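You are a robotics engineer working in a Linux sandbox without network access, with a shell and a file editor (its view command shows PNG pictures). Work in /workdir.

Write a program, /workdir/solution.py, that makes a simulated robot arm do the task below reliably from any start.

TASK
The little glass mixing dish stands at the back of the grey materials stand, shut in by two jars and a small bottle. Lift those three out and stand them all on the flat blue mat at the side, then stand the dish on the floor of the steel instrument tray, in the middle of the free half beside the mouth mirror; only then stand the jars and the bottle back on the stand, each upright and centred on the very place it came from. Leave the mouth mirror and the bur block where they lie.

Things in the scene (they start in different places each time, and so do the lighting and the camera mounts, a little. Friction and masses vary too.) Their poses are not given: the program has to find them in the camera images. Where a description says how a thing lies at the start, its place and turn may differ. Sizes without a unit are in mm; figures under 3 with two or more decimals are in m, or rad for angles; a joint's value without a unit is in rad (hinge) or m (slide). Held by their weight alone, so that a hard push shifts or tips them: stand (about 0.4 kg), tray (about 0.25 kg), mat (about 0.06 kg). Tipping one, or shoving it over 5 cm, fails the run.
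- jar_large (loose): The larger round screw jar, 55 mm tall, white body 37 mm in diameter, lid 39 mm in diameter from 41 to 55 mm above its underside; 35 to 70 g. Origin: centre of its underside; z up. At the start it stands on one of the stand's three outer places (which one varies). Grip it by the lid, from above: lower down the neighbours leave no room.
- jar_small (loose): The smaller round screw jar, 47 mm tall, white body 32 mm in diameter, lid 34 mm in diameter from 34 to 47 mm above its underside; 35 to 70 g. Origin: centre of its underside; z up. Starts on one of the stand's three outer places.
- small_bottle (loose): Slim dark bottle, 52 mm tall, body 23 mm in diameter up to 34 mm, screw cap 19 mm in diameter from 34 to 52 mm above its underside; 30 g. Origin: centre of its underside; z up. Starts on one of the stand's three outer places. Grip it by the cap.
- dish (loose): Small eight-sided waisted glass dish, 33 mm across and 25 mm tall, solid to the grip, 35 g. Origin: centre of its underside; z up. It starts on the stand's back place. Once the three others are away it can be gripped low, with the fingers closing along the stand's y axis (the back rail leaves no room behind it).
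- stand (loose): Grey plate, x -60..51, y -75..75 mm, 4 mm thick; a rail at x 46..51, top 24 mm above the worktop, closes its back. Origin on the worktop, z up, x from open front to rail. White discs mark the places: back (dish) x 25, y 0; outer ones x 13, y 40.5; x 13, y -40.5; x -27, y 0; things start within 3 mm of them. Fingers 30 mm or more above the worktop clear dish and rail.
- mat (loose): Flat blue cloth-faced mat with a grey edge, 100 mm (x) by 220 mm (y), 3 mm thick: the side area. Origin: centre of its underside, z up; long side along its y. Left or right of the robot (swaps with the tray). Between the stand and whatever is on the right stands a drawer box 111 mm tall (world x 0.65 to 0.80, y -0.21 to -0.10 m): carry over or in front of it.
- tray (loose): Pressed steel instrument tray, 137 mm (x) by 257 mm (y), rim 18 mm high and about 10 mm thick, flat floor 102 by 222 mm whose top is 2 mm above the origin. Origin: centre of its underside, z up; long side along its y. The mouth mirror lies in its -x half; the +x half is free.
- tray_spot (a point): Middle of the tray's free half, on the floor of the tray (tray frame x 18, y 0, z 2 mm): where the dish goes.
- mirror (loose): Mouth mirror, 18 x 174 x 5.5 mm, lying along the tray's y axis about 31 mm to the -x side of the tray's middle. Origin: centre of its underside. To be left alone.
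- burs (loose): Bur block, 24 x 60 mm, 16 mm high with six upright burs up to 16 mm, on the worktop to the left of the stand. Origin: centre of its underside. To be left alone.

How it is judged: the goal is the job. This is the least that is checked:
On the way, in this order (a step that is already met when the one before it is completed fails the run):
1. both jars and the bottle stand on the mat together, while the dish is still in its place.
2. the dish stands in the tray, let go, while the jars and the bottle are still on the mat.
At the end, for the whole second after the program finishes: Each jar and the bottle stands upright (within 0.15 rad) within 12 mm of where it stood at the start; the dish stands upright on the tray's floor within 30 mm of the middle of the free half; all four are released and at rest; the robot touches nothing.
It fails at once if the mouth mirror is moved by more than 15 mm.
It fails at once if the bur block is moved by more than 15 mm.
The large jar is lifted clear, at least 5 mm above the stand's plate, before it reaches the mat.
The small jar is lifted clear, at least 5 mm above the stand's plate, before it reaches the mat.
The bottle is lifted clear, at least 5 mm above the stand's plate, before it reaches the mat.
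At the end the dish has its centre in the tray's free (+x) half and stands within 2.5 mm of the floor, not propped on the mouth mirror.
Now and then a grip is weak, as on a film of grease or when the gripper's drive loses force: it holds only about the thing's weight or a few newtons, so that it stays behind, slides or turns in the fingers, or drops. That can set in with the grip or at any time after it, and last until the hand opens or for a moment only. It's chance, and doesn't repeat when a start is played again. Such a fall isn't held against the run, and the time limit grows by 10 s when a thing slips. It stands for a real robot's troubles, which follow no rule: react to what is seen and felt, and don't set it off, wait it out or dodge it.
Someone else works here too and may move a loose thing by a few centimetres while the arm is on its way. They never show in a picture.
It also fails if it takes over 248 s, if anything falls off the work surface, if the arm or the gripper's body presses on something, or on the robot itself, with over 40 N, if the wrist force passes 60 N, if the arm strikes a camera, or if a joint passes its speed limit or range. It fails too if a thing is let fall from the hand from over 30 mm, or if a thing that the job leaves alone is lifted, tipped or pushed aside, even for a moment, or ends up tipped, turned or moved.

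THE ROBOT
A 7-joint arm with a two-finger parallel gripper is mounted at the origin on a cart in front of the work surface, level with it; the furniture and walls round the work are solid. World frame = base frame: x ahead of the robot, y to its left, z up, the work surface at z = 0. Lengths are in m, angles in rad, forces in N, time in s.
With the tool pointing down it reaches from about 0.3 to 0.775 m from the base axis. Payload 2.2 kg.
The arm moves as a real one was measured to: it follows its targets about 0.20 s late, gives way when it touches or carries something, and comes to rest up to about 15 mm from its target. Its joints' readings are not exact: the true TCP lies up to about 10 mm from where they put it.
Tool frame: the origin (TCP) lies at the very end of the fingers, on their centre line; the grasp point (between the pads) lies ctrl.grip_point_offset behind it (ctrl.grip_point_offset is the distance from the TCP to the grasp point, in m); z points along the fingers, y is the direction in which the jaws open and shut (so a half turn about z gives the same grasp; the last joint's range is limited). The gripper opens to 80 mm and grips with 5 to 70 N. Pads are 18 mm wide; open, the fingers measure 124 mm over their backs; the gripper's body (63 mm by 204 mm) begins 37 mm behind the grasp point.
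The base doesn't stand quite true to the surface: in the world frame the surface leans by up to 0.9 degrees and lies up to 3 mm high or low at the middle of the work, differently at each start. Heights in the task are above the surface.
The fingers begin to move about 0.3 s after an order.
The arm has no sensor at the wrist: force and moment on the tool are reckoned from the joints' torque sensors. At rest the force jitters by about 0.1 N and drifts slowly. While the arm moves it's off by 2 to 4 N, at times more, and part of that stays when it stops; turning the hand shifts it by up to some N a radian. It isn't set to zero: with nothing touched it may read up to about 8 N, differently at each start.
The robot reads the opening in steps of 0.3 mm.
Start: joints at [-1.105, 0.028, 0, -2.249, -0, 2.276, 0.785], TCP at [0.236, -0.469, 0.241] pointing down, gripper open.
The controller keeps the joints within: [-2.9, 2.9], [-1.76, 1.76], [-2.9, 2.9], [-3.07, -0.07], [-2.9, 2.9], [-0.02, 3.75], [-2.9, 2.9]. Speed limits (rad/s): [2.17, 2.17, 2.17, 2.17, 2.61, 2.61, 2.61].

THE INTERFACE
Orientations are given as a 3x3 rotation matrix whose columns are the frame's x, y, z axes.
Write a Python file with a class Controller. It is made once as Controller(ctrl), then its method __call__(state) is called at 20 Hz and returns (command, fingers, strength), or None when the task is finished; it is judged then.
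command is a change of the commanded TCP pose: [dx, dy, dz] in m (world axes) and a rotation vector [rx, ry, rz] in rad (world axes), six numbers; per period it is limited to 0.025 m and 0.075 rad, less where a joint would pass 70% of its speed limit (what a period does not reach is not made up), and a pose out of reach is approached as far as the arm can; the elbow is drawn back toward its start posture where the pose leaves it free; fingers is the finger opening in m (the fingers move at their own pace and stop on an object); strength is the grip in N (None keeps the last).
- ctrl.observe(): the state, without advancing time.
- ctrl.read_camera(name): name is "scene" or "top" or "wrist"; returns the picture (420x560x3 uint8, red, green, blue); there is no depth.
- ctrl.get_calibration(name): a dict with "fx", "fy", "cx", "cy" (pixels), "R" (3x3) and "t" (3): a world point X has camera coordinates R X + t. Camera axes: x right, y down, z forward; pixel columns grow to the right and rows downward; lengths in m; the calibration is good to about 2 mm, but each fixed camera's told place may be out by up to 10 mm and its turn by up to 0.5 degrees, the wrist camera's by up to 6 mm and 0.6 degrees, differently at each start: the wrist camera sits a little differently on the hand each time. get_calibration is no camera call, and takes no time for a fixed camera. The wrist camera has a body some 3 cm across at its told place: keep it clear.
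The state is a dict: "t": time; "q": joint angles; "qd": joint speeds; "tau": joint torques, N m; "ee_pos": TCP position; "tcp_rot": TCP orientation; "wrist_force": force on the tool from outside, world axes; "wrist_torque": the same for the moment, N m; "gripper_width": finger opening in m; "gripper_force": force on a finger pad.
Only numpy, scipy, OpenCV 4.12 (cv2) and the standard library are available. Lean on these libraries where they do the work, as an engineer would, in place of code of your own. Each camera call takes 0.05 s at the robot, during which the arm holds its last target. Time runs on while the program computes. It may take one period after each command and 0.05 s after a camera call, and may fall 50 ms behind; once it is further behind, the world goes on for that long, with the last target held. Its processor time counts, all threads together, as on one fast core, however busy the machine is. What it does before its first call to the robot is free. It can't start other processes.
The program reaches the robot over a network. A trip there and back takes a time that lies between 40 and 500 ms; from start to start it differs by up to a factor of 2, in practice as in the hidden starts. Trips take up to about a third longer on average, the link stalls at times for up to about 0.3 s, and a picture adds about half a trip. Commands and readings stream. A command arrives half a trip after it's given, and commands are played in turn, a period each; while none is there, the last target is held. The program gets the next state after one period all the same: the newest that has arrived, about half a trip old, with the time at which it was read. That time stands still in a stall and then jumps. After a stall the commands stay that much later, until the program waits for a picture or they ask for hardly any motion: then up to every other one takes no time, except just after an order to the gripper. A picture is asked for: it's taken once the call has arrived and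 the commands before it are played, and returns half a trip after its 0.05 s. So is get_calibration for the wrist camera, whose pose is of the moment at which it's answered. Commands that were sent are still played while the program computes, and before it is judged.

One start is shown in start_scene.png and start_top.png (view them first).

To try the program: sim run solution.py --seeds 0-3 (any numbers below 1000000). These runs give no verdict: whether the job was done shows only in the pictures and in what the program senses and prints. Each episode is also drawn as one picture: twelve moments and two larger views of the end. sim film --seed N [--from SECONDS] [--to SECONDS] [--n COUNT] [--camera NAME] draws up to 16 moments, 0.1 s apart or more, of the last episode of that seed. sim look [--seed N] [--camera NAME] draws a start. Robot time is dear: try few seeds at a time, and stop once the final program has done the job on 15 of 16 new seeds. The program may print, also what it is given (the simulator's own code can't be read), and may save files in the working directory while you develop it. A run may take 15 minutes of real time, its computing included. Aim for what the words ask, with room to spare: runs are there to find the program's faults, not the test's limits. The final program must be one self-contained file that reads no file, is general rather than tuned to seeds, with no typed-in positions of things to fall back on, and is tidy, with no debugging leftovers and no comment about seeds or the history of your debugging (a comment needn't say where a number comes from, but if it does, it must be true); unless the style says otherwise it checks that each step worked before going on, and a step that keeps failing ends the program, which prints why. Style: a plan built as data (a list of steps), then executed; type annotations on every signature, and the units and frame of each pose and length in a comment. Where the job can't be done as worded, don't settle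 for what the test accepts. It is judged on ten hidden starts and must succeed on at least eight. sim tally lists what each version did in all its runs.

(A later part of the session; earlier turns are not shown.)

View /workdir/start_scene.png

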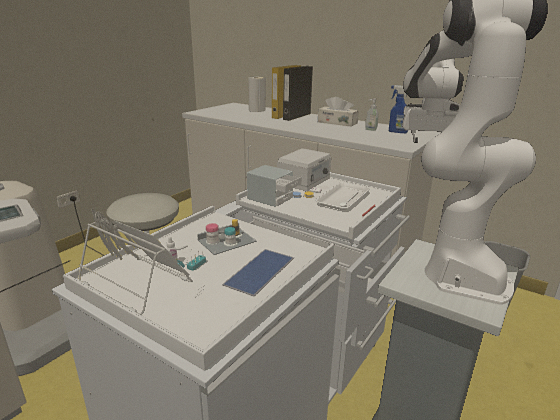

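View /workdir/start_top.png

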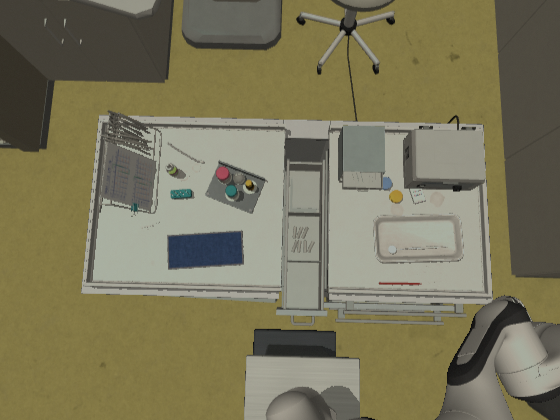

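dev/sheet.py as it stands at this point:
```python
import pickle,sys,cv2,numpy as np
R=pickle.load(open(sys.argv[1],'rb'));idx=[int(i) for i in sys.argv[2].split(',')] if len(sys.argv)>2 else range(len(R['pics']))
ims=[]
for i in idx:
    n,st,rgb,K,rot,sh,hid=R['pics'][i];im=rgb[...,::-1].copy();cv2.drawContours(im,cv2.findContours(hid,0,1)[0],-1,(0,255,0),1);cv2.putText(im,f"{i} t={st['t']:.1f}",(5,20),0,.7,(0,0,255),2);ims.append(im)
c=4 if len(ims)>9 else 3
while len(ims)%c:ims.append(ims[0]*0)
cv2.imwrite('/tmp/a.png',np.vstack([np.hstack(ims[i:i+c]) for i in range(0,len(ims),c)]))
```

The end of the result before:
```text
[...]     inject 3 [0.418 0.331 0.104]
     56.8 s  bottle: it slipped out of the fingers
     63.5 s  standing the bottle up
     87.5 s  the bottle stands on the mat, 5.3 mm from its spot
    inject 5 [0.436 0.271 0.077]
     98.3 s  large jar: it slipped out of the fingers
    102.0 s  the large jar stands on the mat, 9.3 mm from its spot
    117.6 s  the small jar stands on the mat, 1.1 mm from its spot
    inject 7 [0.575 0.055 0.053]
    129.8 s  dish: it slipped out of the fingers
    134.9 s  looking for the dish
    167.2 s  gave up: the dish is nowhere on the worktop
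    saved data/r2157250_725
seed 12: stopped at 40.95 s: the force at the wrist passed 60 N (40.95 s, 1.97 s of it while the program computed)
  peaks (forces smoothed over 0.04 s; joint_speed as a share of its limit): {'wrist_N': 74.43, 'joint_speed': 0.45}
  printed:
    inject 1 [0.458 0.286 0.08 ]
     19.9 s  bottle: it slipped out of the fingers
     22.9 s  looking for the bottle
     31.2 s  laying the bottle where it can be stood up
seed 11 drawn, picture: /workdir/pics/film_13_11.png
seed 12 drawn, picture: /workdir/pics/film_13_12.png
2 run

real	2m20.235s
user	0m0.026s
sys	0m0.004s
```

```bash
cd /workdir; sim film --seed 12 --from 18 --to 41 --n 16 --camera scene; sim film --seed 12 --from 30 --to 41 --n 16 --camera wrist; awk '$1>18 && $1<104' data/r2157250_725.txt | cut -c1-190
```

```text
picture: /workdir/pics/part_0_12.png
picture: /workdir/pics/part_1_12.png
18.23 route 1 [585.4 146.5  83.9  -7.9   0.    0. ] [508.6 242.5  80.  162.3   0.    0. ] [431.8 338.5  76.2 332.4   0.    0. ]
19.27 PRINT inject 1 [480. 279.  79.]
20.99 PIC 7 wrist_view
20.99 fixture mat [436.3 271.1  -1.1] 3.14 moved [0.7 0.5 0.2] share [0.82, 0.82, 0.52, 0.57]
21.12 PRINT  21.1 s  bottle: it slipped out of the fingers
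24.62 PIC 8 wrist_view
24.62 fixture mat [436.1 271.3  -0.5] 3.08 moved [-0.2  0.2  0.6] share [0.75, 0.75, 0.46, 0.49]
24.62 fits bottle [(0.91, True, 6), (0.9, True, 7), (0.9, True, 6), (0.86, True, 6)]
24.62 thing bottle [441.2 339.4   2.5] 125.25 moved [ 5.8 -1.9 -0. ] share 0.91 LYING
24.62 route 1 [431.  337.   99.9 332.4   0.    0. ] [ 436.1  338.2   92.2 1259.2    0.     0. ] [ 441.2  339.4   84.5 2186.     0.     0. ]
28.09 PIC 9 wrist_view
29.61 PIC 10 wrist_view
29.61 fixture mat [436.9 272.3  -0.9] 3.20 moved [ 0.8  1.  -0.4] share [0.83, 0.83, 0.44, 0.3]
29.61 fits bottle [(0.92, True, 30), (0.9, True, 30), (0.83, True, 30), (0.78, True, 30)]
29.61 thing bottle [424.3 365.    2.1] 126.76 moved [-17.5  24.6  -0. ] share 0.92 LYING
29.61 route 1 [ 441.2  339.4   84.5 2186.     0.     0. ] [ 432.7  352.2   84.3 2199.2    0.     0. ] [ 424.3  365.    84.1 2212.3    0.     0. ]
31.27 PIC 11 wrist_view
31.27 fixture mat [436.7 272.9  -1. ] 2.72 moved [-0.1  0.6 -0.1] share [0.82, 0.82, 0.46, 0.52]
31.27 fits bottle [(0.97, True, 0), (0.9, True, 0), (0.88, True, 1), (0.8, True, 1)]
31.27 thing bottle [424.9 365.7   2. ] 126.01 moved [-0. -0.  0.] share 0.97 LYING
31.27 PRINT  31.3 s  laying the bottle where it can be stood up
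31.27 righting [ 424.9  365.7    6.7 2199.3    0.     0. ] [425.  340.    6.7 151.1   0.    0. ]
31.27 route 1 [ 424.3  365.    84.1 2212.3    0.     0. ] [ 424.6  365.3   90.4 2205.8    0.     0. ] [ 424.9  365.7   96.7 2199.3    0.     0. ]
34.33 trim [ 0.2 -1.9  1. ] [  645.2   598.8    55.5 -2136.7   -94.4  2723.8  -632.2]
35.45 width 18.15 24.95
36.92 route 1 [ 420.5  359.9  102.7 2199.3    0.     0. ] [ 422.7  349.9  112.7 1175.2    0.     0. ] [425.  340.  122.7 151.1   0.    0. ]
42.32 trim [-0.7 -2.8  0.2] [  760.3   551.3   -77.4 -2202.7    91.4  2736.3  1227.4]
44.10 touch [-1.3 -2.1  4.7] 3.96
45.67 touch [-1.2 -2.1  4.3] 9.56
48.88 PIC 12 wrist_view
48.88 fixture mat [435.5 272.   -1.3] 3.19 moved [-1.3 -0.9 -0.2] share [0.89, 0.89, 0.67, 0.24]
48.88 fits bottle [(1.0, True, 5), (0.97, True, 5), (0.85, True, 4), (0.79, True, 5)]
48.88 thing bottle [427.7 337.2   1.7] 8.92 moved [ 4.5 -1.7 -0. ] share 1.00 LYING
48.88 PRINT  48.9 s  standing the bottle up
48.88 righting [423.3 336.6   7.6 155.8 523.6   0. ] [  420.2   346.     40.3  2245.5 -1047.2     0. ]
48.88 route 1 [419.1 334.6  90.  151.1   0.    0. ] [421.2 335.6  93.8 153.4 261.8   0. ] [423.3 336.6  97.6 155.8 523.6   0. ]
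52.75 trim [-0.4 -2.8  1.1] [  532.7   748.1    77.5 -1788.5   162.5  2041.3  1130.9]
54.07 width 18.15 24.96
55.49 route 1 [418.3 330.6 103.6 155.8 523.6   0. ] [ 419.3  338.3  113.6 1200.6 -261.8    0. ] [  420.2   346.    123.6  2245.5 -1047.2     0. ]
55.74 PRINT inject 3 [418. 331. 104.]
56.81 PRINT  56.8 s  bottle: it slipped out of the fingers
58.96 route 1 [ 420.1  334.6  111.6 1034.  -136.6    0. ] [424.4 338.9  97.7 517.  -68.3   0. ] [428.8 343.2  83.8   0.    0.    0. ]
61.52 PIC 13 wrist_view
61.52 fixture mat [435.1 272.1  -1.7] 3.00 moved [-0.4  0.1 -0.5] share [0.98, 0.98, 0.62, 0.43]
61.52 fits bottle [(0.95, True, 21), (0.93, True, 21), (0.87, True, 20), (0.85, True, 21)]
61.52 thing bottle [448.5 350.7   1.3] 17.76 moved [19.9  7.3 -0. ] share 0.95 LYING
61.52 route 1 [428.8 343.2  83.8   0.    0.    0. ] [438.6 346.9  83.5 155.    0.    0. ] [448.5 350.7  83.3 310.    0.    0. ]
63.55 PIC 14 wrist_view
63.55 fixture mat [435.6 271.6  -1.6] 3.12 moved [ 0.5 -0.5  0.1] share [0.73, 0.73, 0.56, 0.56]
63.55 fits bottle [(0.97, True, 0), (0.95, True, 0), (0.81, True, 0), (0.8, True, 1)]
63.55 thing bottle [448.9 350.3   1.4] 19.15 moved [ 0.1  0.2 -0. ] share 0.97 LYING
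63.55 PRINT  63.5 s  standing the bottle up
63.55 righting [444.8 348.9   7.3 334.3 523.6   0. ] [  445.4   346.1    40.   2217.8 -1047.2     0. ]
63.55 route 1 [448.5 350.7  83.3 310.    0.    0. ] [446.6 349.8  90.3 322.1 261.8   0. ] [444.8 348.9  97.3 334.3 523.6   0. ]
67.34 trim [ 0.1 -3.4  0.9] [  580.    823.6    48.7 -1637.1    87.7  1944.1  1027.8]
68.32 trim [0.3 0.1 0.5] [  579.3   828.7    53.6 -1629.1    87.6  1944.1  1027.8]
69.37 width 18.15 25.00
70.79 route 1 [440.3 345.3 103.3 334.3 523.6   0. ] [ 442.8  295.7  113.3 1276.  -261.8    0. ] [  445.4   346.1   123.3  2217.8 -1047.2     0. ]
76.03 trim [-1. -2. -1.] [ -155.5   811.4   594.  -1955.3   653.4  2218.3 -1525.2]
77.85 touch [-4.4  4.8 38.3] 3.66
79.31 touch [-3.8  5.3 38.1] 9.52
82.27 route 1 [  440.8   340.7   119.4  2217.8 -1047.2     0. ] [ 445.4  340.3  101.4 1270.7 -523.6    0. ] [450.  340.   83.4 323.5   0.    0. ]
85.86 PIC 15 wrist_view
87.46 PIC 16 wrist_view
87.46 fixture mat [435.6 271.3  -0.9] 3.09 moved [-0.1 -0.3  0.7] share [0.77, 0.77, 0.45, 0.25]
87.46 fits bottle [(0.95, False, 6), (0.95, False, 6)]
87.46 thing bottle [450.2 346.    2.1] -4.82 moved [ 0.3  6.3 -0. ] share 0.95 
87.46 PRINT  87.5 s  the bottle stands on the mat, 5.3 mm from its spot
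87.46 route 1 [450.  340.   83.4 323.5  -0.    0. ] [543.9 260.5  84.4 230.9  -0.    0. ] [637.7 181.   85.4 138.3   0.    0. ]
89.86 PIC 17 wrist_view
91.24 PIC 18 wrist_view
91.24 fixture stand [618.5 141.4  -0.2] -7.76 moved [-2.7 -0.6 -0.6] share [0.65, 0.66, 0.38, 0.41]
91.24 fits large jar [(0.98, False, 1), (0.89, False, 1)]
91.24 thing large jar [635.  179.8   3.8] -14.50 moved [-0.2 -0.6 -0. ] share 0.98 
93.54 PIC 19 wrist_view
93.54 fits large jar [(0.8, False, 1), (0.79, False, 1)]
93.54 thing large jar [634.1 179.8   3.8] -12.30 moved [-0.8 -0.  -0. ] share 0.80 
93.54 grip error [-2.  -0.4  0.3]
94.63 width 38.39 24.91
94.63 in hand [  2.2  -0.  -38.1]
95.66 route 1 [625.2 177.5  84.  137.9   0.    0. ] [530.4 224.4  80.6 208.2   0.    0. ] [435.6 271.3  77.2 278.5   0.    0. ]
96.97 PRINT inject 5 [436. 271.  77.]
98.17 PIC 20 wrist_view
98.17 fixture mat [434.6 270.7  -1. ] 3.01 moved [-1.  -0.6 -0.1] share [0.79, 0.79, 0.28, 0.24]
98.31 PRINT  98.3 s  large jar: it slipped out of the fingers
102.03 PIC 21 wrist_view
102.03 fixture mat [434.9 270.4  -1. ] 3.04 moved [ 0.4 -0.3  0. ] share [0.79, 0.79, 0.33, 0.29]
102.03 fits large jar [(0.93, False, 10), (0.93, False, 9)]
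102.03 thing large jar [442.2 264.6   2. ] 32.58 moved [ 3.9 -8.7 -0. ] share 0.93 
102.03 PRINT 102.0 s  the large jar stands on the mat, 9.3 mm from its spot
102.03 route 1 [433.1 270.6 100.  278.5   0.    0. ] [530.1 186.   92.4 506.6   0.    0. ] [627.1 101.4  84.8 734.7   0.    0. ]
```

View /workdir/pics/part_0_12.png

View /workdir/pics/part_1_12.png

```bash
cd /workdir; python3 dev/sheet.py data/r2157250_725.pkl 8,9,10,11,12,14,28,29,30,31,32,33; grep PIC data/r2157250_725.txt | tail -14
```

View /tmp/a.png

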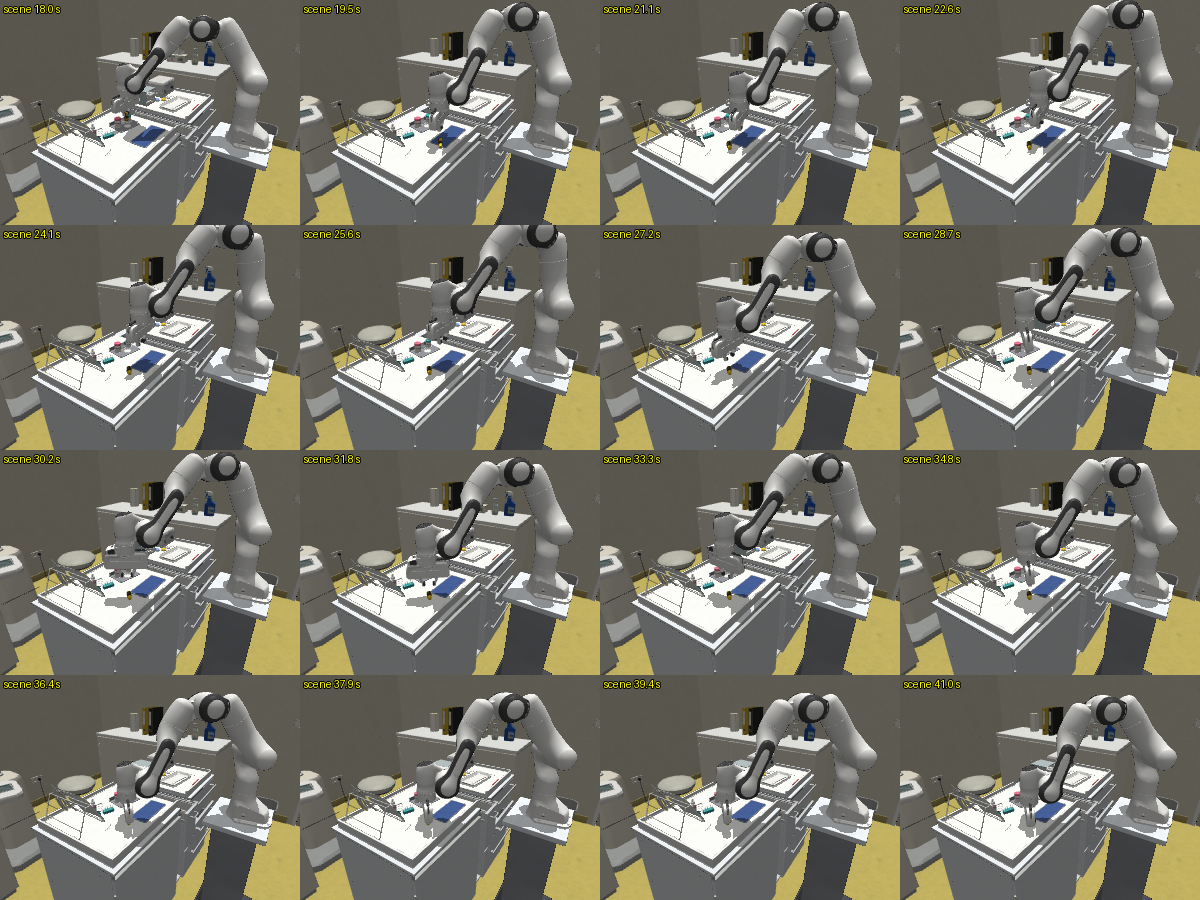

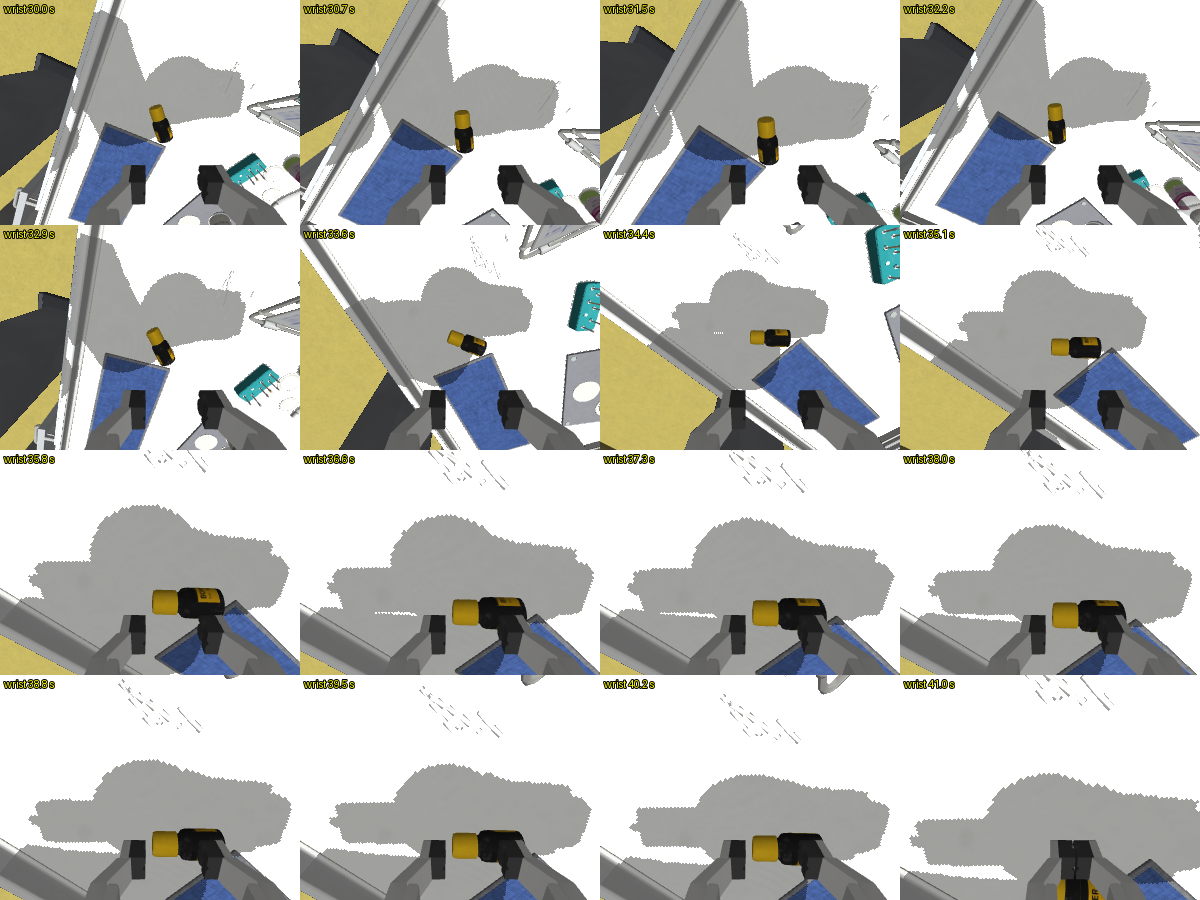

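```text
122.82 PIC 27 wrist_view
125.70 PIC 28 wrist_view
134.95 PIC 29 wrist_view
136.76 PIC 30 wrist_view
139.82 PIC 31 wrist_view
142.71 PIC 32 wrist_view
146.32 PIC 33 wrist_view
147.72 PIC 34 wrist_view
150.68 PIC 35 wrist_view
155.02 PIC 36 wrist_view
157.97 PIC 37 wrist_view
162.80 PIC 38 wrist_view
164.21 PIC 39 wrist_view
167.20 PIC 40 wrist_view
```

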